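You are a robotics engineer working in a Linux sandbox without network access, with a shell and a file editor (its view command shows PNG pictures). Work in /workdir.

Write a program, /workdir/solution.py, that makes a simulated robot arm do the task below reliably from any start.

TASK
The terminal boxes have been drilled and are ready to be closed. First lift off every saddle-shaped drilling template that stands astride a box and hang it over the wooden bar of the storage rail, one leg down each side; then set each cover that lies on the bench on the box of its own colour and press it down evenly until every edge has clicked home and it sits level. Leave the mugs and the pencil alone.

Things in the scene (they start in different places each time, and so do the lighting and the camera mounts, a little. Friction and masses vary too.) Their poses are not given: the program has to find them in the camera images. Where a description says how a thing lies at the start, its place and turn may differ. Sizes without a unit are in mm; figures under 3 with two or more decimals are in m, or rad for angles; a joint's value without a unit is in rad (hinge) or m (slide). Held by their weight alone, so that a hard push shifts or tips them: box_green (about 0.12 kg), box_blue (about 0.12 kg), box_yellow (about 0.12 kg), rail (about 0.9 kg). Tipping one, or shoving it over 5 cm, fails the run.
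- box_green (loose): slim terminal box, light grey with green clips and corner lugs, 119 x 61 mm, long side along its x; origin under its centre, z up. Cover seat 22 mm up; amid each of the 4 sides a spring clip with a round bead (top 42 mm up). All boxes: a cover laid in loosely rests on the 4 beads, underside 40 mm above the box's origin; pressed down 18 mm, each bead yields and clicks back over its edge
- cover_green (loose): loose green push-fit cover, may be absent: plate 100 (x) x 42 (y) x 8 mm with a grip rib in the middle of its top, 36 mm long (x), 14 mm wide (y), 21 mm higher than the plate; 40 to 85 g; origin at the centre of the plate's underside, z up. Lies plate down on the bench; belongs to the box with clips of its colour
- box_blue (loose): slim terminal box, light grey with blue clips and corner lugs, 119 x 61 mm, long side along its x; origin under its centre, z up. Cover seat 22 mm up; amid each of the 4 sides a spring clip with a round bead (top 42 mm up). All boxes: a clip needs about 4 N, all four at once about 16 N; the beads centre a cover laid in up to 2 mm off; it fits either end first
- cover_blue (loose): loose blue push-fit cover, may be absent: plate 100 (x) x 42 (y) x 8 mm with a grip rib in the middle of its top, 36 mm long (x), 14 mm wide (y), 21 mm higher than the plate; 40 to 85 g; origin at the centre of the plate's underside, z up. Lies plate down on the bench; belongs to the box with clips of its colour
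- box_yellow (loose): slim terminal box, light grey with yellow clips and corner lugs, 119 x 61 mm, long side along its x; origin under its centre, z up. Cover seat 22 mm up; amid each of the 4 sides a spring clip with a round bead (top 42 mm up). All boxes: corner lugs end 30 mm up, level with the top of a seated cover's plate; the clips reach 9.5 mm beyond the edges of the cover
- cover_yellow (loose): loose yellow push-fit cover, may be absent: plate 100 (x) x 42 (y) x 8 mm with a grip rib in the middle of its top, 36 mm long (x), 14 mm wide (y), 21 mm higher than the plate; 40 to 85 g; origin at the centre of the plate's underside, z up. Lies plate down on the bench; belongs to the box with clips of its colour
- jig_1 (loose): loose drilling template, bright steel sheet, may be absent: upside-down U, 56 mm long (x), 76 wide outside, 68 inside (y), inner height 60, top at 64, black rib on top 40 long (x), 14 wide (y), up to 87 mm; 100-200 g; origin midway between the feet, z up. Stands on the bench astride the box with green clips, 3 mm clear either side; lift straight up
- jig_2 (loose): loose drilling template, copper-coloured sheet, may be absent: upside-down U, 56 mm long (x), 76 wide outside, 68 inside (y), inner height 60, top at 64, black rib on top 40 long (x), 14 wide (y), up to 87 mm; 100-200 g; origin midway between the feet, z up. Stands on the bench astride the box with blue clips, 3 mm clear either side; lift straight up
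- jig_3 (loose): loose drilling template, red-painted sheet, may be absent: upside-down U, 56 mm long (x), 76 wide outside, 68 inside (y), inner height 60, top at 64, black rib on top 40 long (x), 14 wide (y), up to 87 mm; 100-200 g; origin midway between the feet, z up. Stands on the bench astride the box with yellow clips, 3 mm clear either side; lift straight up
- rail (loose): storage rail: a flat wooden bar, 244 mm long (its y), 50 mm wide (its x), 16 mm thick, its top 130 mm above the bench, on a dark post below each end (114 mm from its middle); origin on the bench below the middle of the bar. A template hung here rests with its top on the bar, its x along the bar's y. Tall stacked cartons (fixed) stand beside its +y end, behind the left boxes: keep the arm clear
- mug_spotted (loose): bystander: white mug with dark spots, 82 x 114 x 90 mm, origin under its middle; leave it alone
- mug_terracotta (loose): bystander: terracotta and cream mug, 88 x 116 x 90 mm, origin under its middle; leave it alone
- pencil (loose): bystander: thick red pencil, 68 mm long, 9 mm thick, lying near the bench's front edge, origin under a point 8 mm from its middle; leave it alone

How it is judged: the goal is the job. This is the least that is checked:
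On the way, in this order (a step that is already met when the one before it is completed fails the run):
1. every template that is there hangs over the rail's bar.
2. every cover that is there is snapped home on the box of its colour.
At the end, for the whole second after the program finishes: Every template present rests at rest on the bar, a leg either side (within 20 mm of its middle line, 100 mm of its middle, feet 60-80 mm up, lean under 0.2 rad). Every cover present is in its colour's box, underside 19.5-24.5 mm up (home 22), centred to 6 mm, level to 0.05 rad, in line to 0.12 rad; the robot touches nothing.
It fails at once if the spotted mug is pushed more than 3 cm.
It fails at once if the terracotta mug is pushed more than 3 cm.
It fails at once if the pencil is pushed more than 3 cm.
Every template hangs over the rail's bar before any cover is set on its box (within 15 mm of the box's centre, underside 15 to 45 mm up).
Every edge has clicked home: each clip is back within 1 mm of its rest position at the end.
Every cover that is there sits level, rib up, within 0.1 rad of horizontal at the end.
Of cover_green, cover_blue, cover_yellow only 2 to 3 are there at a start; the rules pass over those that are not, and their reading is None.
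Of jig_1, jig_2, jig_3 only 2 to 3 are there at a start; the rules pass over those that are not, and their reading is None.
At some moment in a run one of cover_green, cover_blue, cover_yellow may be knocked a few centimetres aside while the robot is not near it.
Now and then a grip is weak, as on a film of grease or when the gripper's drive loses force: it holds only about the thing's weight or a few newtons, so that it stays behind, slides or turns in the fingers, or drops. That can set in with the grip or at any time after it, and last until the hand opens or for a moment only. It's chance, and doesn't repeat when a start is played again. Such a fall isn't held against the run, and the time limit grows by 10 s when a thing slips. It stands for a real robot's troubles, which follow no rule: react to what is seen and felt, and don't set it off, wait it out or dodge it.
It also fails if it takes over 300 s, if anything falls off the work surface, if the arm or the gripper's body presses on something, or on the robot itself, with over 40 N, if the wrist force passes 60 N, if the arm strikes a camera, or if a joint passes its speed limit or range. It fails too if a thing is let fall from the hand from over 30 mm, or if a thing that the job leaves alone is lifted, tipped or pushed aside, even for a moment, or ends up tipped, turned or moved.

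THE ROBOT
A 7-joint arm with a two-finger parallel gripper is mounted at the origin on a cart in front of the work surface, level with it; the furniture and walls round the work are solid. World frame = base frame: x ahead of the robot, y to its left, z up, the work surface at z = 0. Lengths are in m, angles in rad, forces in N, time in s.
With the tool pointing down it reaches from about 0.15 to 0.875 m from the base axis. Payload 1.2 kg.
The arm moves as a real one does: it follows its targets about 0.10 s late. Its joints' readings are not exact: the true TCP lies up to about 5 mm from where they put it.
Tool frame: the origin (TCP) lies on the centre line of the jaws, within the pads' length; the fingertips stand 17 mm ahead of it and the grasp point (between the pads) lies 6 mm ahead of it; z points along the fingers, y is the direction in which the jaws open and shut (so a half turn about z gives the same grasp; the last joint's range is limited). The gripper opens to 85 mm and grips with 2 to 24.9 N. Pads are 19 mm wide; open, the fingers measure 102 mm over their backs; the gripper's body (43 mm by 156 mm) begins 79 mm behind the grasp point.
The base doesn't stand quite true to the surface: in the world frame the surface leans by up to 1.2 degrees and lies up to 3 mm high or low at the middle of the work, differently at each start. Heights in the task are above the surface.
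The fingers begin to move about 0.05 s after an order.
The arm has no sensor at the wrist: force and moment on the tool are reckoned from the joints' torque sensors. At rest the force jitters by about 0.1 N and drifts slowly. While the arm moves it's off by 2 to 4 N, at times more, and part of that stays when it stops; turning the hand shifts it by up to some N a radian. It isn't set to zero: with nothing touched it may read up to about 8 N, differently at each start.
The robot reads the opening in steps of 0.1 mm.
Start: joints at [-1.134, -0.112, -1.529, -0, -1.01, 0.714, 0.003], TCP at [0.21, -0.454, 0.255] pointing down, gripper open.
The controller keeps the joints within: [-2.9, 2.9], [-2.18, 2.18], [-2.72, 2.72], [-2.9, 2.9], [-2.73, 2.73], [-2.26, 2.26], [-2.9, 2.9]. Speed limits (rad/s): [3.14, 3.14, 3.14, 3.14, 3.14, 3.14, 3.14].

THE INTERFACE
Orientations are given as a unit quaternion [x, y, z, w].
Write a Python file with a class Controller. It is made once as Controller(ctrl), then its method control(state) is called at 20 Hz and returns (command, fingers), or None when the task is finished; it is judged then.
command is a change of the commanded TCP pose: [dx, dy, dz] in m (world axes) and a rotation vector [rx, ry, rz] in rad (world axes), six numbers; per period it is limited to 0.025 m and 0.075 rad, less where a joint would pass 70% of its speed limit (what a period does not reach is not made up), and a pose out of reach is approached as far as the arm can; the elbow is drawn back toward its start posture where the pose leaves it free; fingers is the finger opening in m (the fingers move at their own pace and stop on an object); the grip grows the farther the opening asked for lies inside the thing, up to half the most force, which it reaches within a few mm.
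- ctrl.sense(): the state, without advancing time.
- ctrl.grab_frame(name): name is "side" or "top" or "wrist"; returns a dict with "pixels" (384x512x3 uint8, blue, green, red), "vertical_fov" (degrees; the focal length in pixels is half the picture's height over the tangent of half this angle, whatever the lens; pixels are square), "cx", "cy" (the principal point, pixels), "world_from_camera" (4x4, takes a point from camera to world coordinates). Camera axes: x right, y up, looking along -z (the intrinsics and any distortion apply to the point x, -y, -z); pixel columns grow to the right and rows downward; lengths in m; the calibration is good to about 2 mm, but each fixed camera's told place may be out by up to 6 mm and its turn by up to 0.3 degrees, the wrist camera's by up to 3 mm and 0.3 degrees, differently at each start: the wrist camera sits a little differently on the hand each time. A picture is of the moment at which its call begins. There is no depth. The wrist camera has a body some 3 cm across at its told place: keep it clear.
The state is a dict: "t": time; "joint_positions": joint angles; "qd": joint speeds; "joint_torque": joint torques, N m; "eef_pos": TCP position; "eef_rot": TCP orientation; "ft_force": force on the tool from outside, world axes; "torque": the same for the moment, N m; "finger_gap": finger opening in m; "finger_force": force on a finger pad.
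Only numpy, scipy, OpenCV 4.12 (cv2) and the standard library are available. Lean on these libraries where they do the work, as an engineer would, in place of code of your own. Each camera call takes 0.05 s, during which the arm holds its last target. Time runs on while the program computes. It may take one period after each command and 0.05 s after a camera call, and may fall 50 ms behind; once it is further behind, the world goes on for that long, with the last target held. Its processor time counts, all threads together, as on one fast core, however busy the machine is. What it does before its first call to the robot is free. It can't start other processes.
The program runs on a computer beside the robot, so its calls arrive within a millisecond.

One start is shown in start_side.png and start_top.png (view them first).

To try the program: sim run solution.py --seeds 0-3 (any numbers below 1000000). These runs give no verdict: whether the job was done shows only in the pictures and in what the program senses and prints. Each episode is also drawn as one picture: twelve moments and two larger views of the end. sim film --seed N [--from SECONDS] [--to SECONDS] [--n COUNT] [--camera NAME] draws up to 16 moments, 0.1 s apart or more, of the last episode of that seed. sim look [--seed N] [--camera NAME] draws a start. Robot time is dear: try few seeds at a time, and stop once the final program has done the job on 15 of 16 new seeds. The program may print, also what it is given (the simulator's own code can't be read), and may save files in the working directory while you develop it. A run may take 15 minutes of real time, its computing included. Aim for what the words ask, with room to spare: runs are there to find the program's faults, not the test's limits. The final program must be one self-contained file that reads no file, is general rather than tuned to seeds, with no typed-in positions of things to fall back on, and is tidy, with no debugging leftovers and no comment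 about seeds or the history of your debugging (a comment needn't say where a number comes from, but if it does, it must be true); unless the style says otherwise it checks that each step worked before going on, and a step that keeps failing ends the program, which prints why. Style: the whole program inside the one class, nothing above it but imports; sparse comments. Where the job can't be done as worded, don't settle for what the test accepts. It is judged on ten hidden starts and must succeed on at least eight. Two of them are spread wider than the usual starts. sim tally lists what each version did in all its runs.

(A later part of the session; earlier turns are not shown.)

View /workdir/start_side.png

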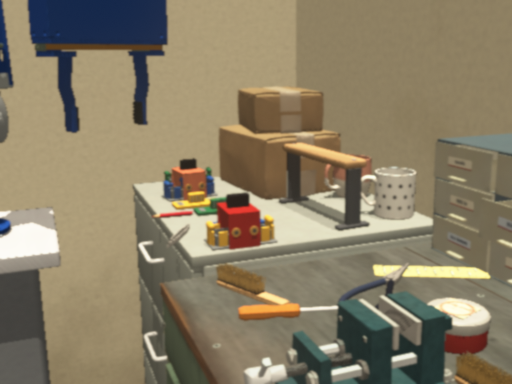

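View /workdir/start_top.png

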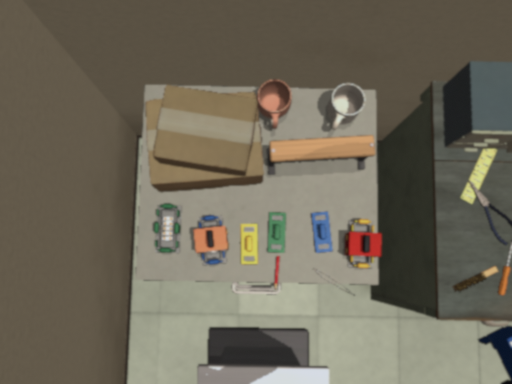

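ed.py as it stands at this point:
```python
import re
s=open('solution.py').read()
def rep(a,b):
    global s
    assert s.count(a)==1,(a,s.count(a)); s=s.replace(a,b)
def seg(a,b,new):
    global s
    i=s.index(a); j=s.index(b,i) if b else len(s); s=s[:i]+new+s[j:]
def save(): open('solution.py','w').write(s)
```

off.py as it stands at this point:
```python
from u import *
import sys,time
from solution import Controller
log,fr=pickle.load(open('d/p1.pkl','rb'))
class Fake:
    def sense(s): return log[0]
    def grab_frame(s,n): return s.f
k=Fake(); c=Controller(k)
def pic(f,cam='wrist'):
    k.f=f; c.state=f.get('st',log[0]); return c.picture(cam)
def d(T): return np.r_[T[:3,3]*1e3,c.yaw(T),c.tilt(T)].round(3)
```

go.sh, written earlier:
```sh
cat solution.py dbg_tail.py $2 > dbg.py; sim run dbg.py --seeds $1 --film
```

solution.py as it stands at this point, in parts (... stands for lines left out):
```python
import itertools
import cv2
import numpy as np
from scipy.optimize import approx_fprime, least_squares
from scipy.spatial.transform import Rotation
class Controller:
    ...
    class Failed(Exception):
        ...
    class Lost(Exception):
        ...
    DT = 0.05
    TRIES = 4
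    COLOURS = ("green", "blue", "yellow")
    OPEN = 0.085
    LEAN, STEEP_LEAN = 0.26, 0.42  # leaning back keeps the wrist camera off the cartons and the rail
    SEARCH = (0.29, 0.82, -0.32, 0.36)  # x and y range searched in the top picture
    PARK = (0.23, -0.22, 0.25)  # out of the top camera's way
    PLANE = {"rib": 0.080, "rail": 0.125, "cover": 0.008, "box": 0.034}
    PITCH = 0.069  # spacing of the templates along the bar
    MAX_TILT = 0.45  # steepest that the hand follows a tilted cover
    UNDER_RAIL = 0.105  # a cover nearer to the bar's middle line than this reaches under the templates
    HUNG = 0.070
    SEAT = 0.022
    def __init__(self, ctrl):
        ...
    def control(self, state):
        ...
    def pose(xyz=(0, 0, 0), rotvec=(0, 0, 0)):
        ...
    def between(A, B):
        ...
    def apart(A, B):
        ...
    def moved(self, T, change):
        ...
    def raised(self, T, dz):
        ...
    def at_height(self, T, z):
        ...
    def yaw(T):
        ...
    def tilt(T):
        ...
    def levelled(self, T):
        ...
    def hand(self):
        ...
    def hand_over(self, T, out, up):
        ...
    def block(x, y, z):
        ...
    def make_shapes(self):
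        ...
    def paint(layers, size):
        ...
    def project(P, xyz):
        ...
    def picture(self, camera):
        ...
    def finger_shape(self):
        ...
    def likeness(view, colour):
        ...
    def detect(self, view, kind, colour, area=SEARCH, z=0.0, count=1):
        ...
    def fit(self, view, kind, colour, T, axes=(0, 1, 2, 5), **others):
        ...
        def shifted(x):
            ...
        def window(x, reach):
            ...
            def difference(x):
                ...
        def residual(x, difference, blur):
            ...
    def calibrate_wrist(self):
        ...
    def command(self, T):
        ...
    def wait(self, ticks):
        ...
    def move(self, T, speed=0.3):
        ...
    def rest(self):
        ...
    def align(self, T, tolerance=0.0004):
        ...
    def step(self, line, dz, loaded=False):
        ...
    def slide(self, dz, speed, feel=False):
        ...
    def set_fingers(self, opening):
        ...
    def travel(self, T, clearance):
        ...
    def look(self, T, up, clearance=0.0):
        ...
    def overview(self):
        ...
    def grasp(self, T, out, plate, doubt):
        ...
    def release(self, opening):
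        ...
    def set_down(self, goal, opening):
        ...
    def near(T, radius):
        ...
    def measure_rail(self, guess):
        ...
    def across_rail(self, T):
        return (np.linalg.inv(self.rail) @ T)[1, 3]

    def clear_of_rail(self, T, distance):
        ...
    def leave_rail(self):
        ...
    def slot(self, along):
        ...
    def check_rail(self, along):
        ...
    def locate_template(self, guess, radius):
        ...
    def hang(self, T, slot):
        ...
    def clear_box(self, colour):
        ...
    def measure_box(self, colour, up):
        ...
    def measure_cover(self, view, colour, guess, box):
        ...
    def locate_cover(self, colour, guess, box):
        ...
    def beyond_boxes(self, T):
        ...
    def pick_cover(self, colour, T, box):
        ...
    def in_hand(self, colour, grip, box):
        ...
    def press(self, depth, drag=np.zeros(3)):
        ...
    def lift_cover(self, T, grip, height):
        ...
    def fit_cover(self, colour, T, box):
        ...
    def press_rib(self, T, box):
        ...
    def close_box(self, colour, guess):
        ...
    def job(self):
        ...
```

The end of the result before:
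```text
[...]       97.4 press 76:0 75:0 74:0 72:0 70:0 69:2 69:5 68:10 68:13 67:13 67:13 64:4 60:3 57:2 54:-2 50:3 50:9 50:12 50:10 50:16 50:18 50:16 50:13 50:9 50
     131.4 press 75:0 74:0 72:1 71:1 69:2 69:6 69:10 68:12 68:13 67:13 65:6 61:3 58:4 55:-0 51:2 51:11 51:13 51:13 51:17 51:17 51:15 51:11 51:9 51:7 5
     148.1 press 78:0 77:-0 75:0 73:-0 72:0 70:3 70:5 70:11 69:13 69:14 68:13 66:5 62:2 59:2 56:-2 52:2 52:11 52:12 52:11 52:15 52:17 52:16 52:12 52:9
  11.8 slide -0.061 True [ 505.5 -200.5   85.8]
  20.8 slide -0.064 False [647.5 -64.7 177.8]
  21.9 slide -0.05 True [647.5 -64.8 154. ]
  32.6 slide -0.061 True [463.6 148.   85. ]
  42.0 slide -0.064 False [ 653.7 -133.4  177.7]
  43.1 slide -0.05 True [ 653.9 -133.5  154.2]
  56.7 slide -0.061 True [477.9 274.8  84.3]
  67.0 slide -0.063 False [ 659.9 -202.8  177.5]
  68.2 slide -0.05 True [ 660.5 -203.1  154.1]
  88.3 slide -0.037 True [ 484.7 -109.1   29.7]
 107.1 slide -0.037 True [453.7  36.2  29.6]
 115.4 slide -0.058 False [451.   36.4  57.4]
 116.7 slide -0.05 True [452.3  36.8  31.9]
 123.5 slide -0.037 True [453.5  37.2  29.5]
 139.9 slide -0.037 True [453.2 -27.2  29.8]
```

```bash
cd /workdir; md5sum solution.py; sim run solution.py --seeds 200-207 --film | grep -v "^  printed"
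```

```text
2ce24cd8c0cb88474f6e910ad9554ab1  solution.py
seed 200: ran (29.21 s, 0.31 s of it while the program computed)
  peaks (forces smoothed over 0.04 s; joint_speed as a share of its limit): {'wrist_N': 6.14, 'joint_speed': 0.52}
    stopped after 28 s: the template of the yellow box is not to be found upright
seed 201: ran (106.17 s, 1.57 s of it while the program computed)
  peaks (forces smoothed over 0.04 s; joint_speed as a share of its limit): {'wrist_N': 18.42, 'joint_speed': 0.5}
    a template slipped from the fingers
    done after 105 s
seed 202: ran (114.52 s, 1.77 s of it while the program computed)
  peaks (forces smoothed over 0.04 s; joint_speed as a share of its limit): {'wrist_N': 19.9, 'joint_speed': 0.5}
    done after 113 s
seed 203: ran (113.8 s, 2.2 s of it while the program computed)
  peaks (forces smoothed over 0.04 s; joint_speed as a share of its limit): {'wrist_N': 26.11, 'joint_speed': 0.51}
    the yellow cover is not home yet
    the yellow cover is not home yet
    done after 112 s
seed 204: ran (115.02 s, 1.22 s of it while the program computed)
  peaks (forces smoothed over 0.04 s; joint_speed as a share of its limit): {'wrist_N': 19.39, 'joint_speed': 0.5}
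    done after 114 s
seed 205: ran (107.62 s, 1.18 s of it while the program computed)
  peaks (forces smoothed over 0.04 s; joint_speed as a share of its limit): {'wrist_N': 18.01, 'joint_speed': 0.5}
    a template slipped from the fingers
    done after 106 s
seed 206: ran (105.1 s, 1.6 s of it while the program computed)
  peaks (forces smoothed over 0.04 s; joint_speed as a share of its limit): {'wrist_N': 18.55, 'joint_speed': 0.49}
    the blue cover is not home yet
    done after 104 s
seed 207: ran (151.99 s, 2.99 s of it while the program computed)
  peaks (forces smoothed over 0.04 s; joint_speed as a share of its limit): {'wrist_N': 19.98, 'joint_speed': 0.49}
    the yellow cover is not home yet
    the blue cover slipped from the fingers
    done after 151 s
seed 200 drawn, picture: /workdir/pics/film_35_200.png
seed 201 drawn, picture: /workdir/pics/film_35_201.png
seed 202 drawn, picture: /workdir/pics/film_35_202.png
seed 203 drawn, picture: /workdir/pics/film_35_203.png
seed 204 drawn, picture: /workdir/pics/film_35_204.png
seed 205 drawn, picture: /workdir/pics/film_35_205.png
seed 206 drawn, picture: /workdir/pics/film_35_206.png
seed 207 drawn, picture: /workdir/pics/film_35_207.png
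8 run
```

View /workdir/pics/film_35_200.png

```bash
cd /workdir; cat > fe.py <<'E'
import cv2,numpy as np,sys
ims=[cv2.resize(cv2.imread(f)[675:],None,fx=.8,fy=.8,interpolation=cv2.INTER_AREA) for f in sys.argv[1:]]
ims+=[ims[0]*0]*(len(ims)%2)
cv2.imwrite('m.png',np.vstack([np.hstack(ims[i:i+2]) for i in range(0,len(ims),2)]))
E
python3 fe.py pics/film_35_20[1-7].png
```

View /workdir/m.png

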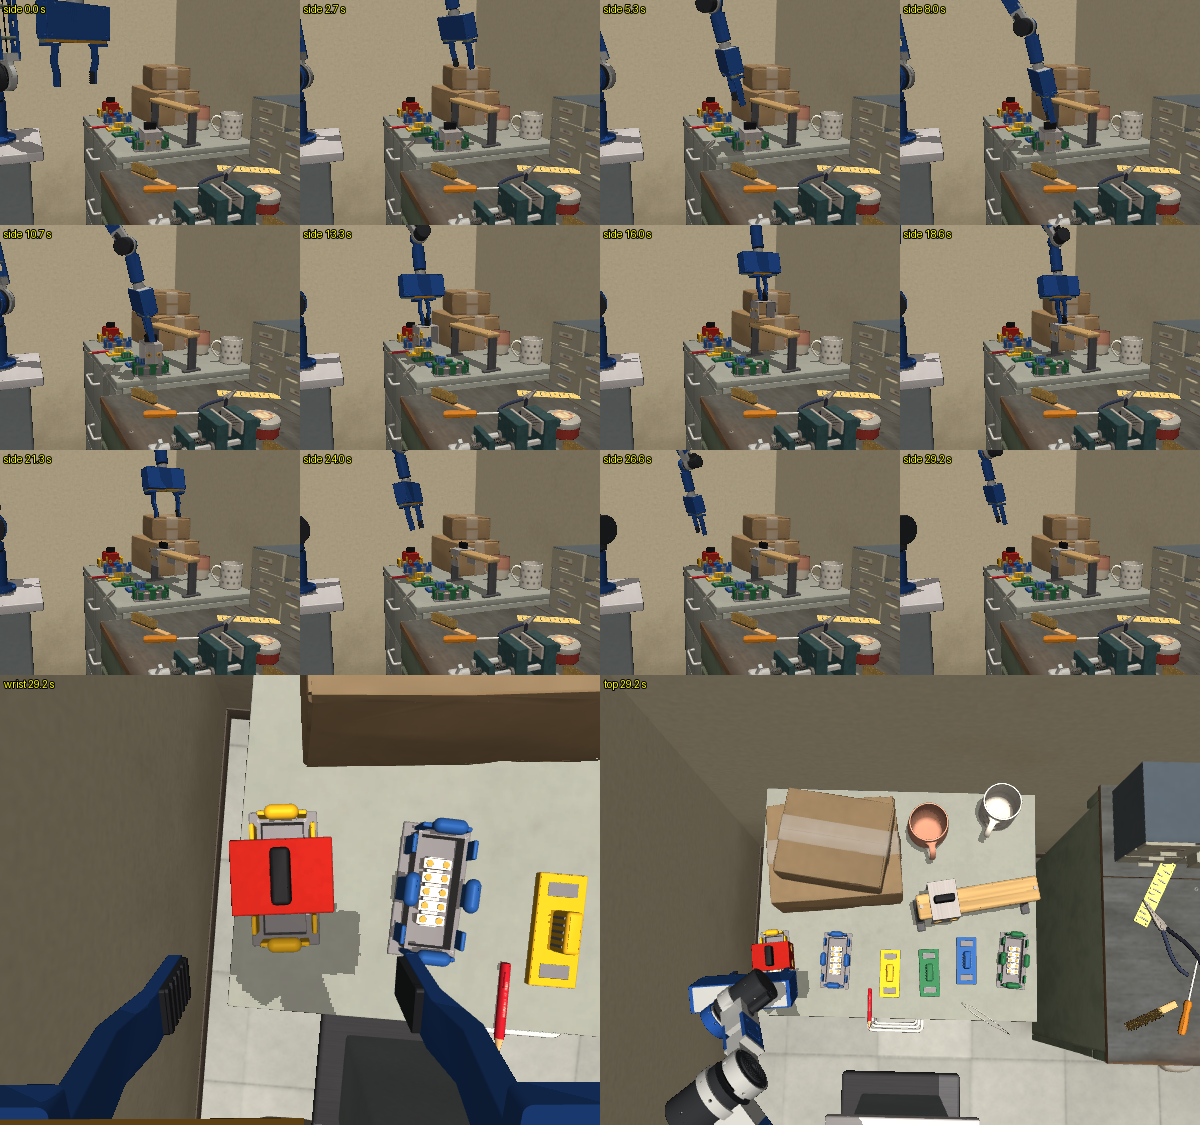

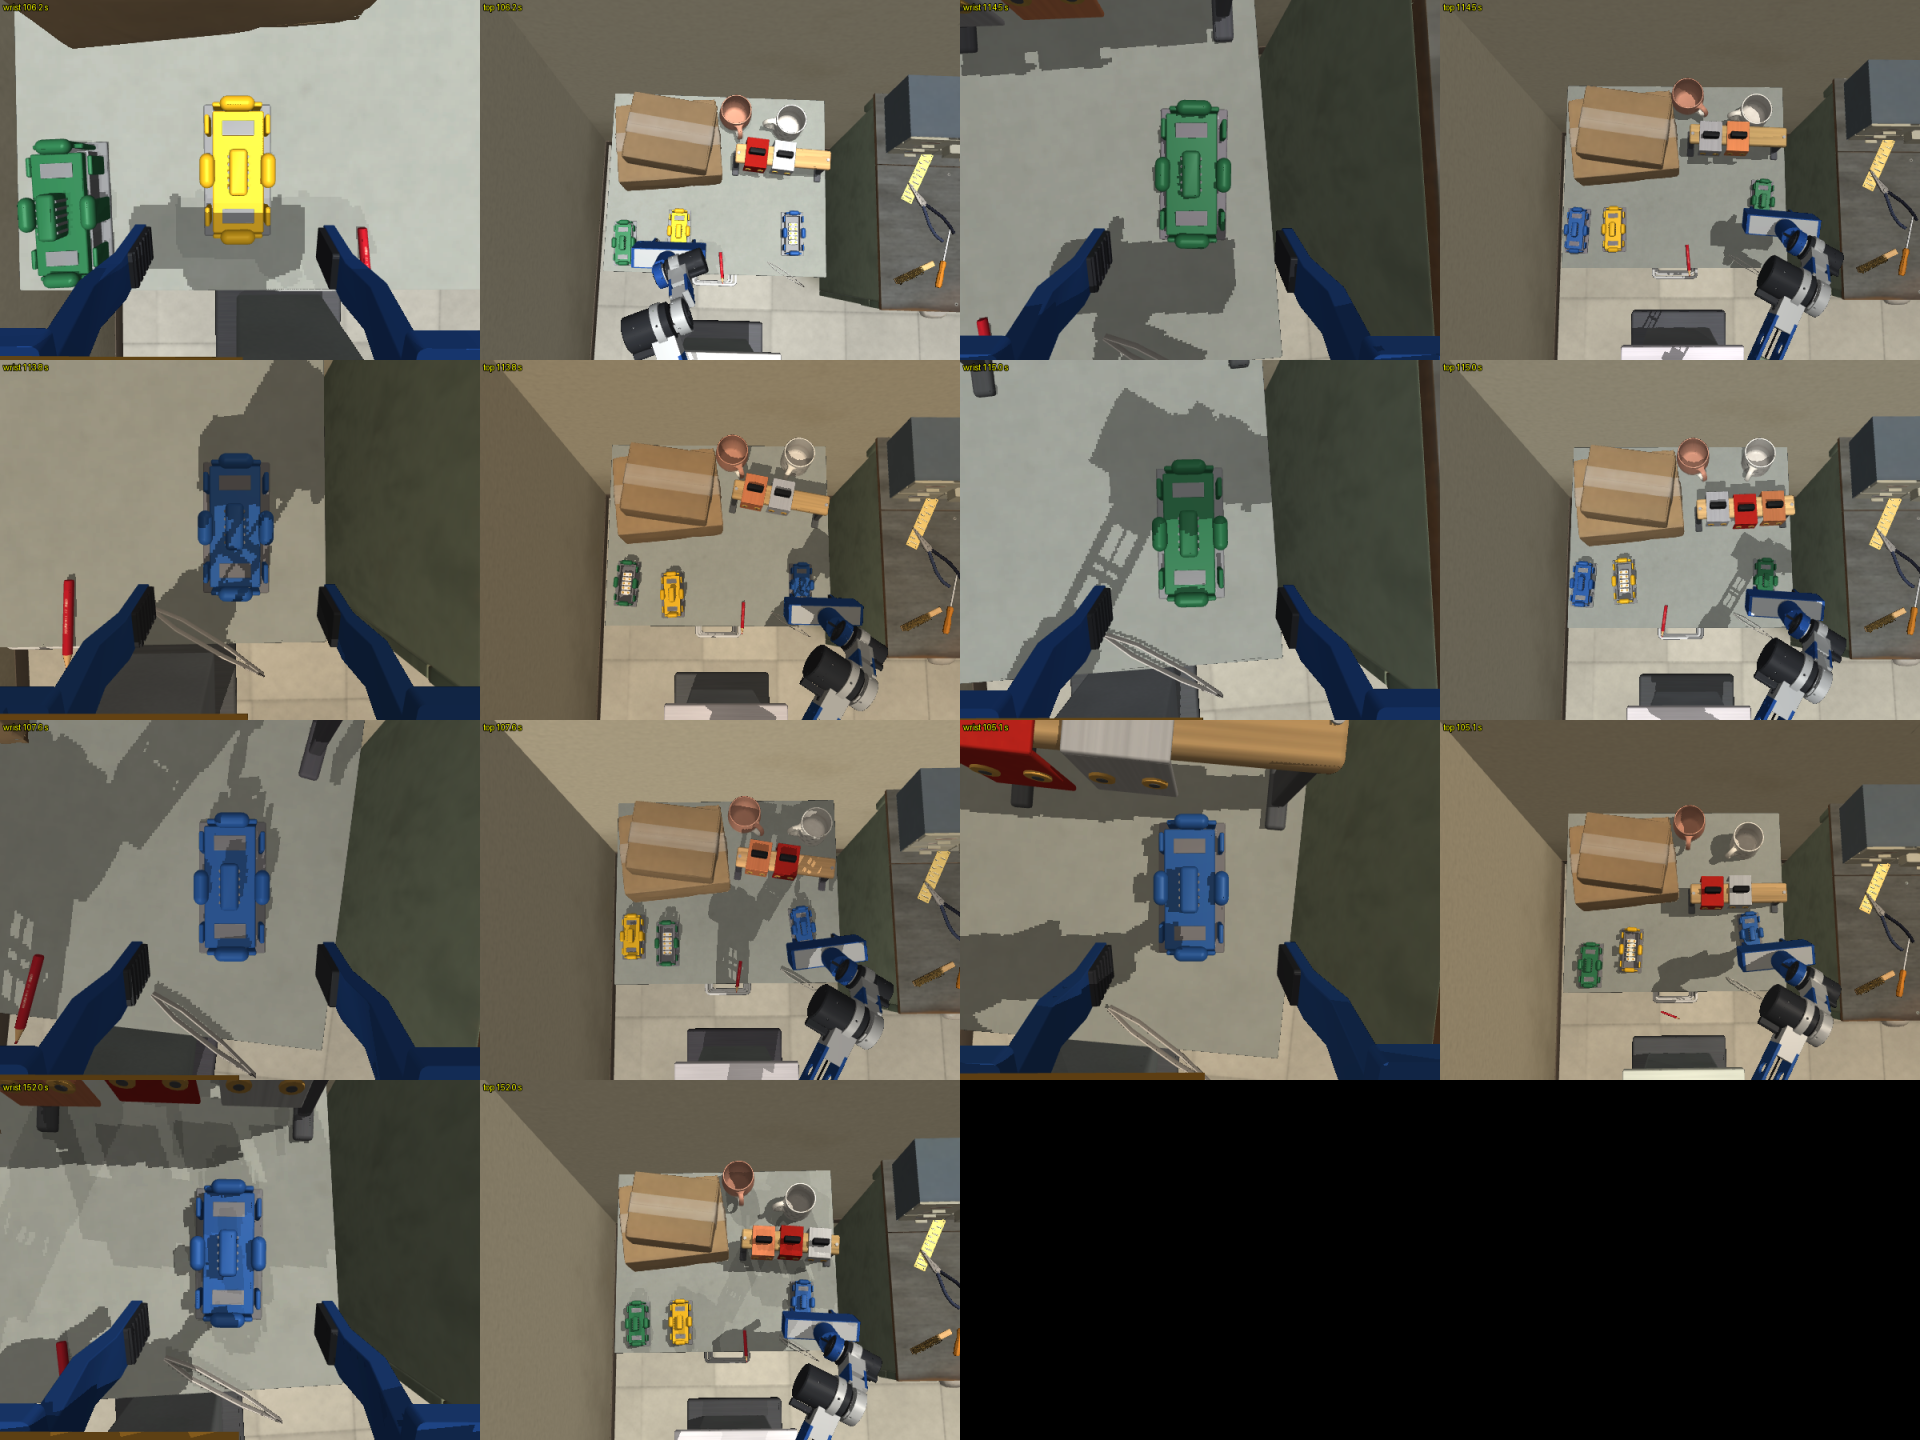

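View /workdir/pics/film_35_206.png

```bash
cd /workdir; sim film --seed 206 --from 0 --to 104 --n 16 --camera top
```

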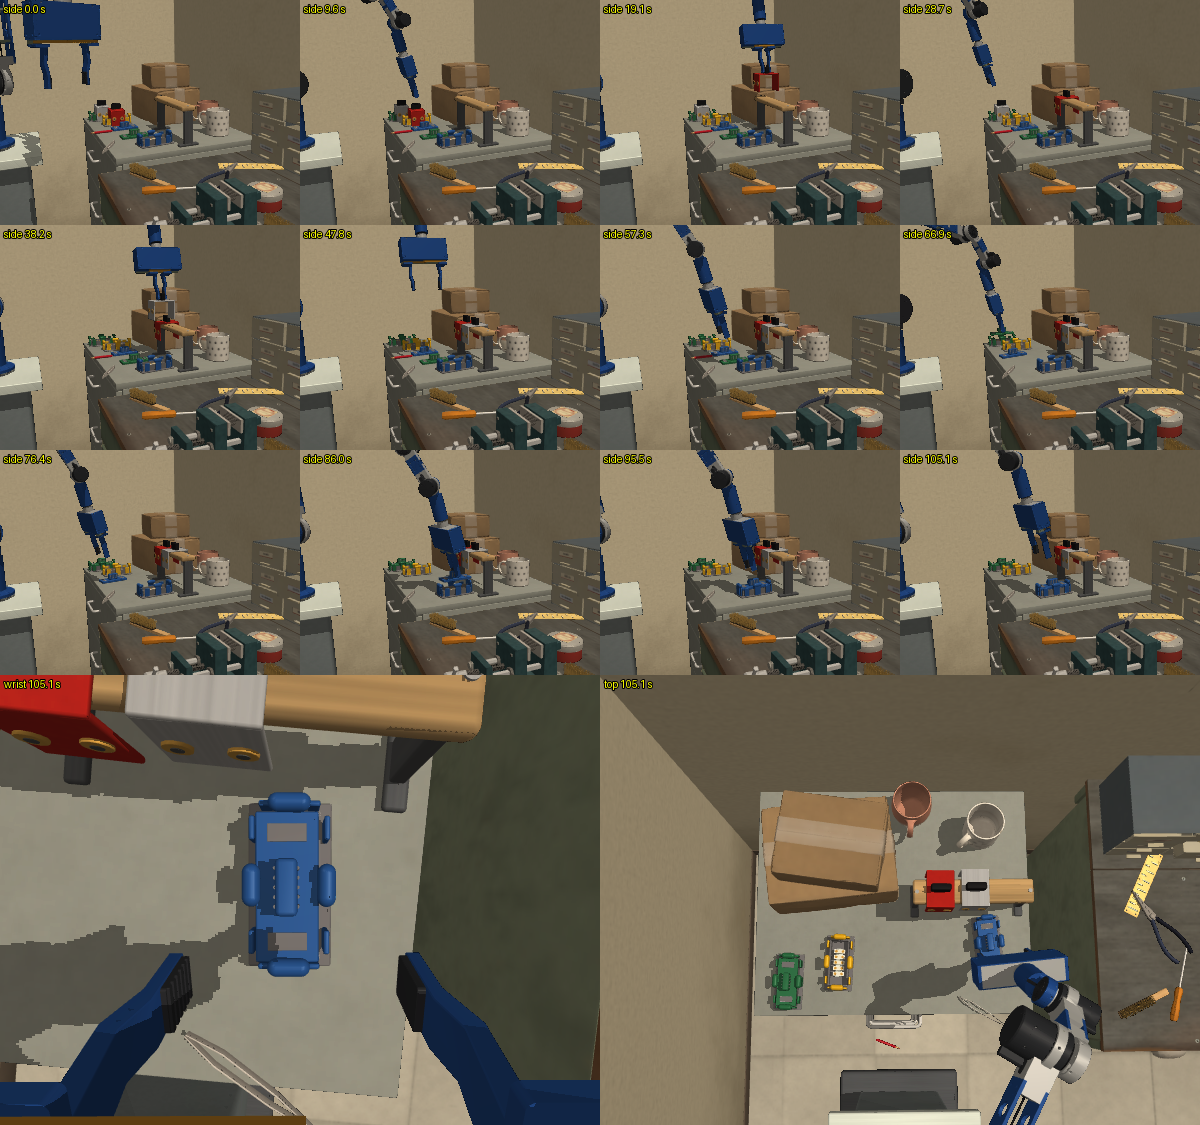

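```text
picture: /workdir/pics/part_1_206.png
```

```bash
cd /workdir; sim film --seed 206 --from 56.5 --to 64 --n 16 --camera wrist
```

View /workdir/pics/part_2_206.png

```text
picture: /workdir/pics/part_2_206.png
```

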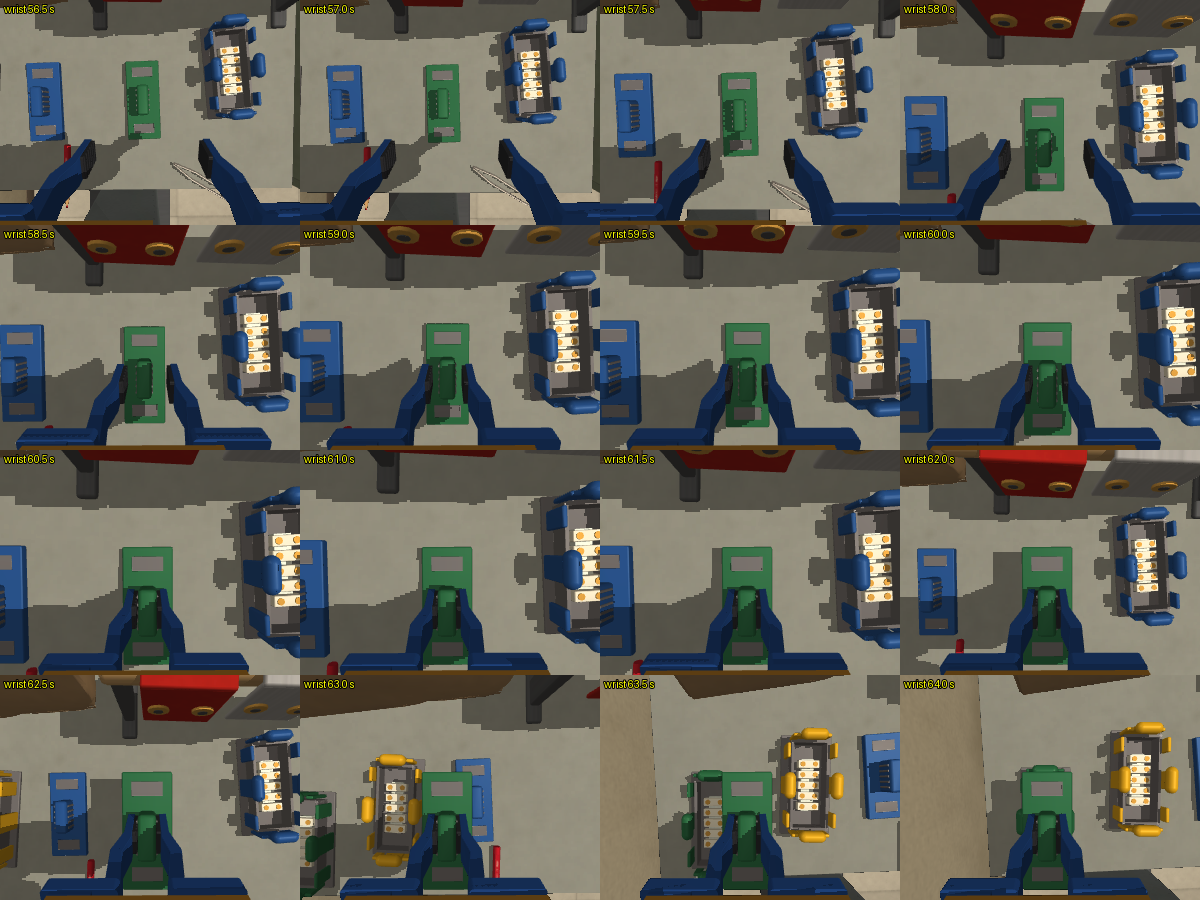

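```bash
cd /workdir; sim film --seed 206 --from 63.3 --to 67 --n 16 --camera side
```

View /workdir/pics/part_3_206.png

```text
picture: /workdir/pics/part_3_206.png
```

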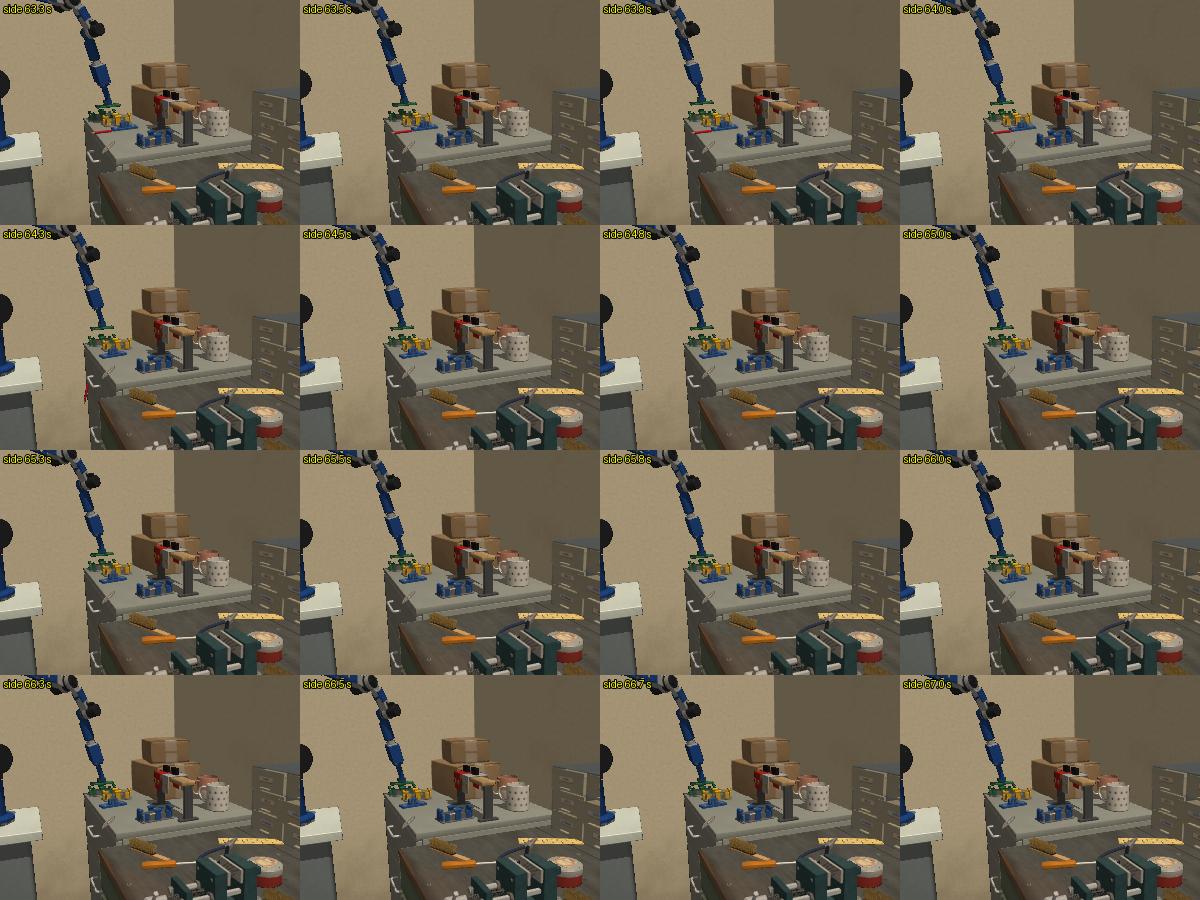

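```bash
cd /workdir; cat > e11.py <<'E'
from ed import *
rep("""        return (np.linalg.inv(self.rail) @ T)[1, 3]
""",'''        """Offset of T from the bar's middle line, negative in front of it; far in front if T is off to one side."""
        along, across = (np.linalg.inv(self.rail) @ T)[:2, 3]
        return across if abs(along) < 0.18 else -1.0
''')
save()
E
python3 e11.py; awk 'length>120' solution.py; md5sum solution.py; sim run solution.py --seeds 200 --film | grep -v "^  printed"; sim run solution.py --seeds 300-307 --film | grep -v "^  printed"; python3 fe.py pics/film_36_200.png pics/film_*_30[0-7].png
```

View /workdir/m.png

```text
66c52652ba5716f9b3b6901acd690932  solution.py
seed 200: ran (111.12 s, 2.07 s of it while the program computed)
  peaks (forces smoothed over 0.04 s; joint_speed as a share of its limit): {'wrist_N': 19.77, 'joint_speed': 0.52}
    done after 110 s
seed 200 drawn, picture: /workdir/pics/film_36_200.png
1 run
seed 300: ran (118.27 s, 2.32 s of it while the program computed)
  peaks (forces smoothed over 0.04 s; joint_speed as a share of its limit): {'wrist_N': 17.56, 'joint_speed': 0.52}
    done after 117 s
seed 301: ran (8.07 s, 0.38 s of it while the program computed)
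  peaks (forces smoothed over 0.04 s; joint_speed as a share of its limit): {'wrist_N': 1.0, 'joint_speed': 0.19}
    stopped after 7 s: the template of the blue box is not to be found upright
seed 302: ran (124.06 s, 1.76 s of it while the program computed)
  peaks (forces smoothed over 0.04 s; joint_speed as a share of its limit): {'wrist_N': 21.44, 'joint_speed': 0.5}
    a template slipped from the fingers
    done after 123 s
seed 303: ran (149.87 s, 2.37 s of it while the program computed)
  peaks (forces smoothed over 0.04 s; joint_speed as a share of its limit): {'wrist_N': 20.68, 'joint_speed': 0.52}
    the yellow cover slipped from the fingers
    the green cover is not home yet
    done after 149 s
seed 304: ran (110.67 s, 1.38 s of it while the program computed)
  peaks (forces smoothed over 0.04 s; joint_speed as a share of its limit): {'wrist_N': 18.88, 'joint_speed': 0.52}
    done after 109 s
seed 305: ran (1.4 s)
  peaks (forces smoothed over 0.04 s; joint_speed as a share of its limit): {'wrist_N': 0.1, 'joint_speed': 0.0}
    stopped after 0 s: the wrist camera does not see the fingertips
seed 306: ran (142.21 s, 2.41 s of it while the program computed)
  peaks (forces smoothed over 0.04 s; joint_speed as a share of its limit): {'wrist_N': 28.43, 'joint_speed': 0.53}
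    the yellow cover slipped from the fingers
    the yellow cover is not home yet
    done after 141 s
seed 307: ran (120.12 s, 1.92 s of it while the program computed)
  peaks (forces smoothed over 0.04 s; joint_speed as a share of its limit): {'wrist_N': 20.65, 'joint_speed': 0.52}
    done after 119 s
seed 300 drawn, picture: /workdir/pics/film_44_300.png
seed 301 drawn, picture: /workdir/pics/film_44_301.png
seed 302 drawn, picture: /workdir/pics/film_44_302.png
seed 303 drawn, picture: /workdir/pics/film_44_303.png
seed 304 drawn, picture: /workdir/pics/film_44_304.png
seed 305 drawn, picture: /workdir/pics/film_44_305.png
seed 306 drawn, picture: /workdir/pics/film_44_306.png
seed 307 drawn, picture: /workdir/pics/film_44_307.png
8 run
```

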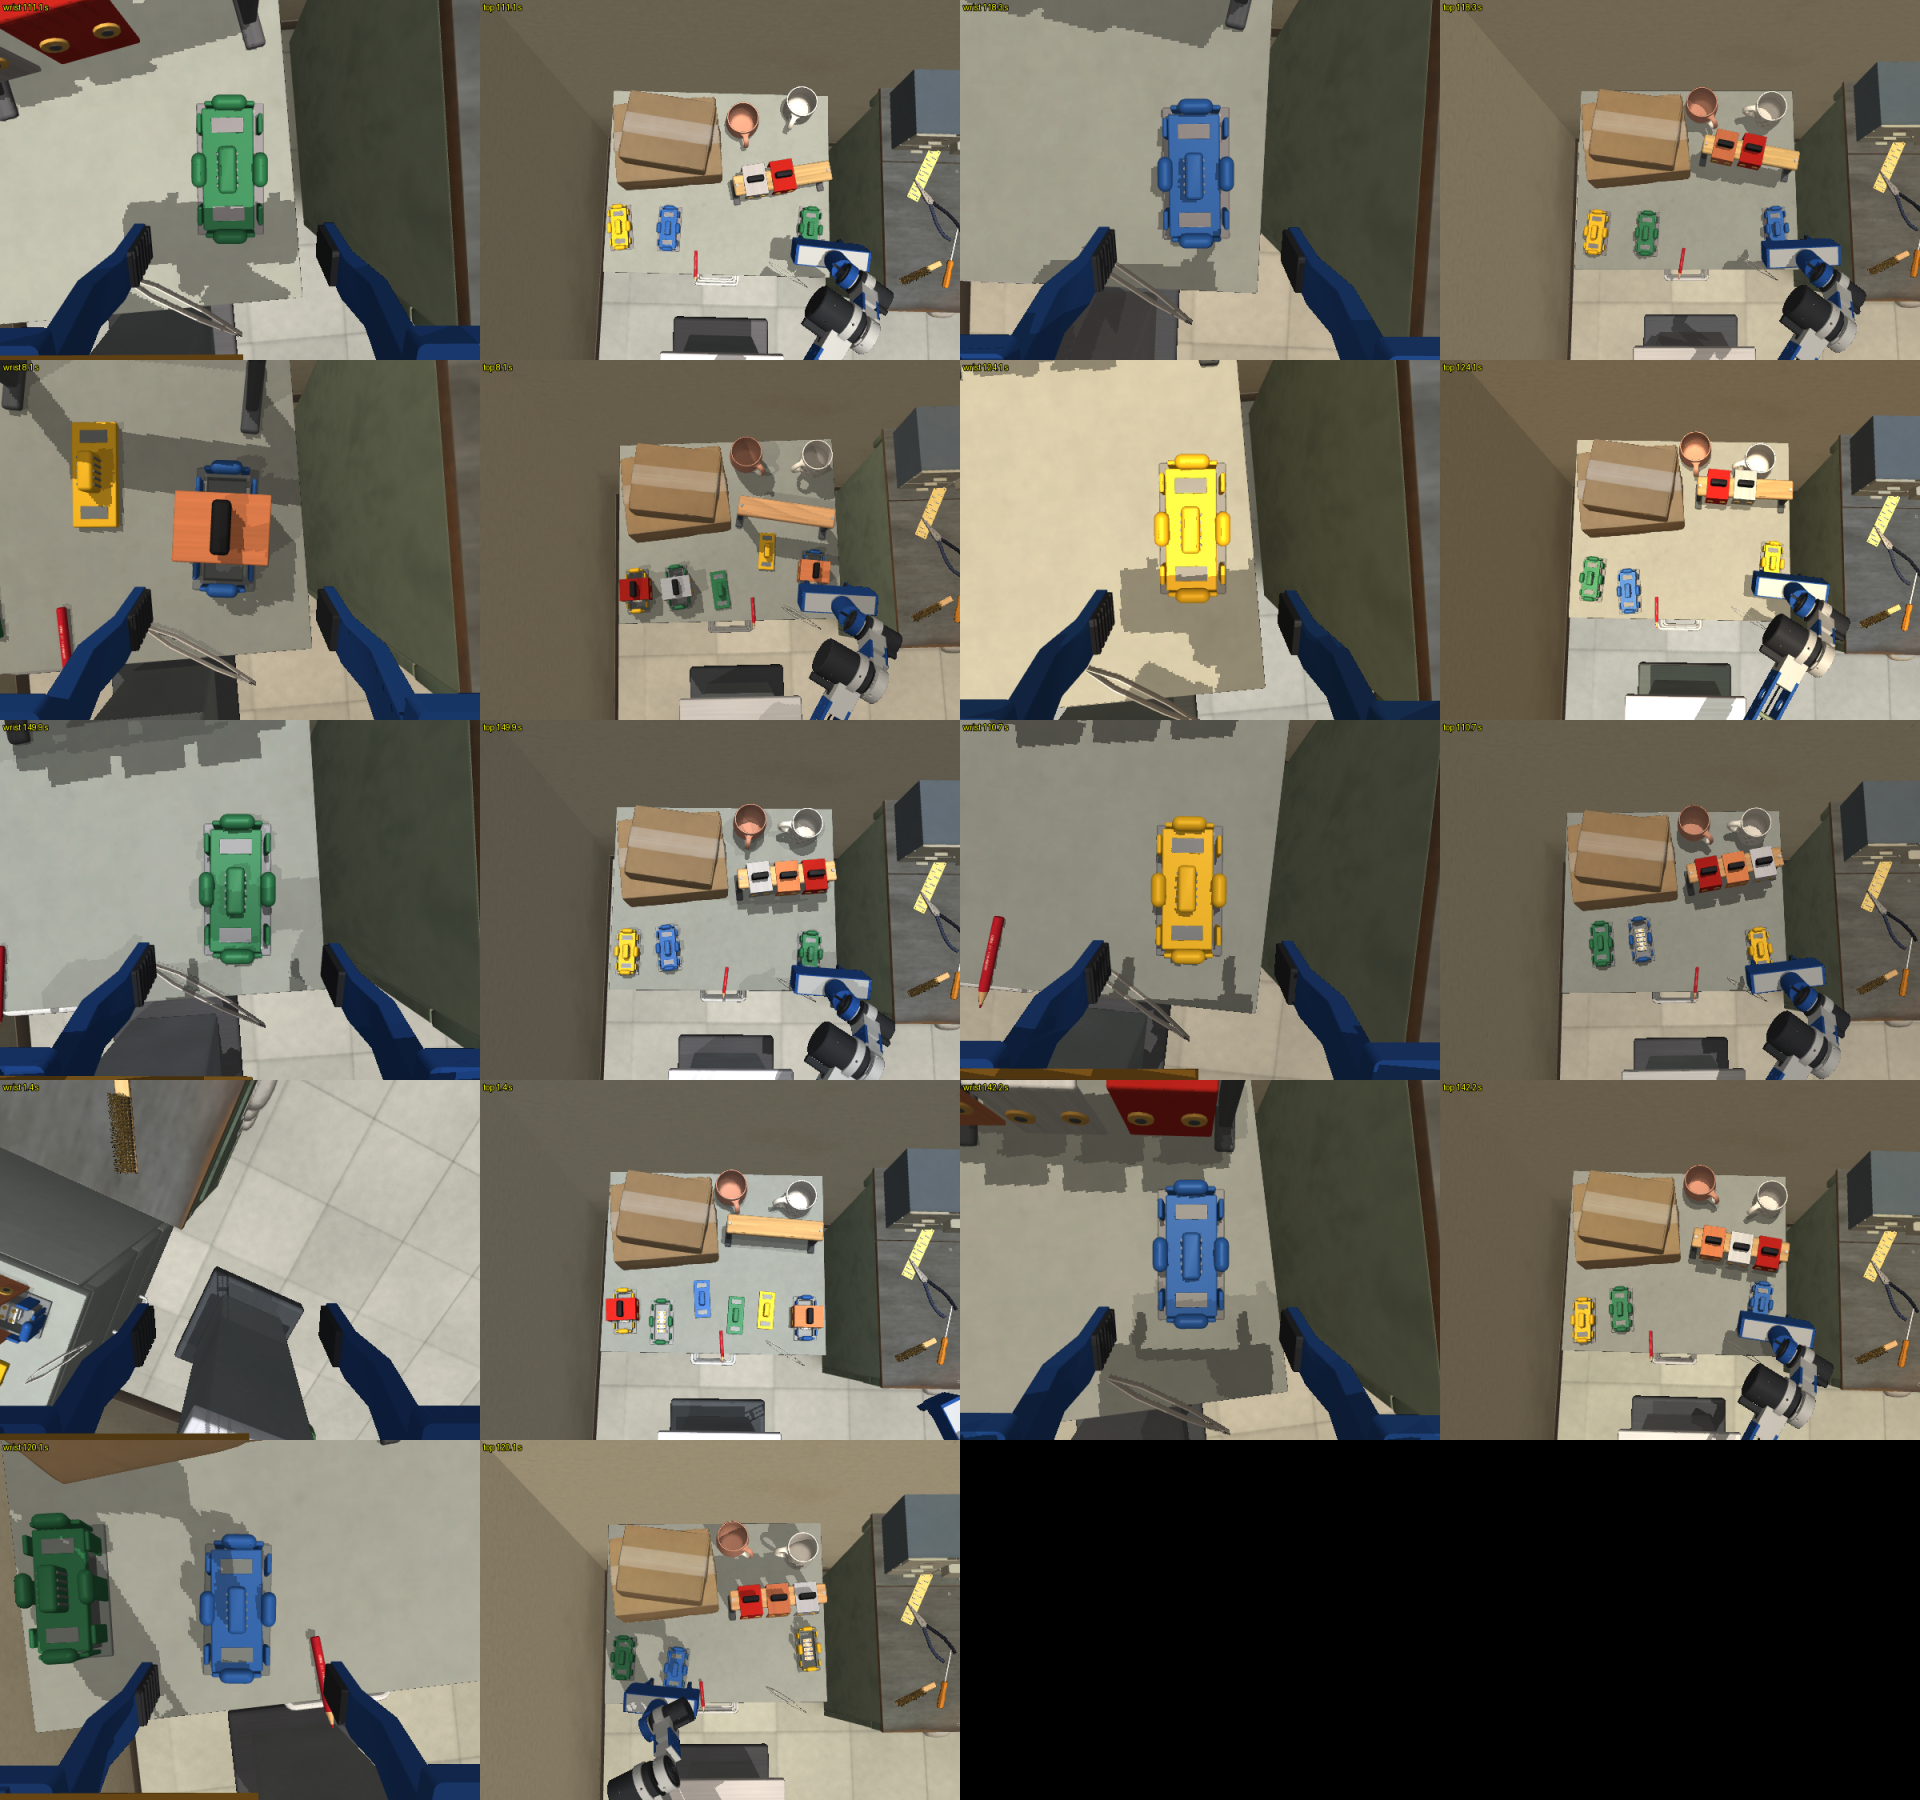

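```bash
cd /workdir; mv d/r* old/; sh go.sh 301 >/dev/null; sh go.sh 305 >/dev/null; cat d/r*.txt; cat > t6.py <<'E'
from off import *
import glob
a,b=sorted(glob.glob('d/r*.pkl'))[:2]
L,fr,F=pickle.load(open(a,'rb')); f=fr[4]; c.mount_error=f['me']; v=pic(f)
z=lambda i,k:cv2.resize(i,None,fx=k,fy=k,interpolation=cv2.INTER_NEAREST)
g=lambda m:np.uint8(np.dstack([m]*3)*255)
r1=z(np.hstack([f['pixels'][100:280,150:350],g(c.likeness(v,'black'))[100:280,150:350]]),4)
L,fr,F=pickle.load(open(b,'rb')); f=fr[0]; c.mount_error=np.zeros(3); v=pic(f)
r2=z(np.vstack([f['pixels'][205:285,50:450],g(c.likeness(v,'blue'))[205:285,50:450]]),4)
print(c.project(v['P']@v['hand'],np.array([[-.01,.0475,.0143],[-.01,-.0475,.0143]])))
cv2.imwrite('m.png',np.vstack([r1,r2]))
E
python3 t6.py
```

View /workdir/m.png

```text
   0.1 mount [-0.54 -1.17 -0.35]
   3.3 fit 2 rail wood 4 621.5 -123.0 -4.6 yaw -1.754 tilt 0.000 m 0.98 d [ 3.5 13.  -4.6]
   6.1 fit 3 box blue 4 475.0 -200.5 -3.7 yaw -0.132 tilt 0.000 m 0.44 d [ 1.   1.5 -3.7]
   6.7 fit 4 rib black 3 442.7 -188.9 0.0 yaw 1.179 tilt 0.000 m 0.43 d [-4.3 -1.9  0. ]
   6.7 end
   0.1 end
[[143.6236 238.5257]
 [355.4793 238.3417]]
```

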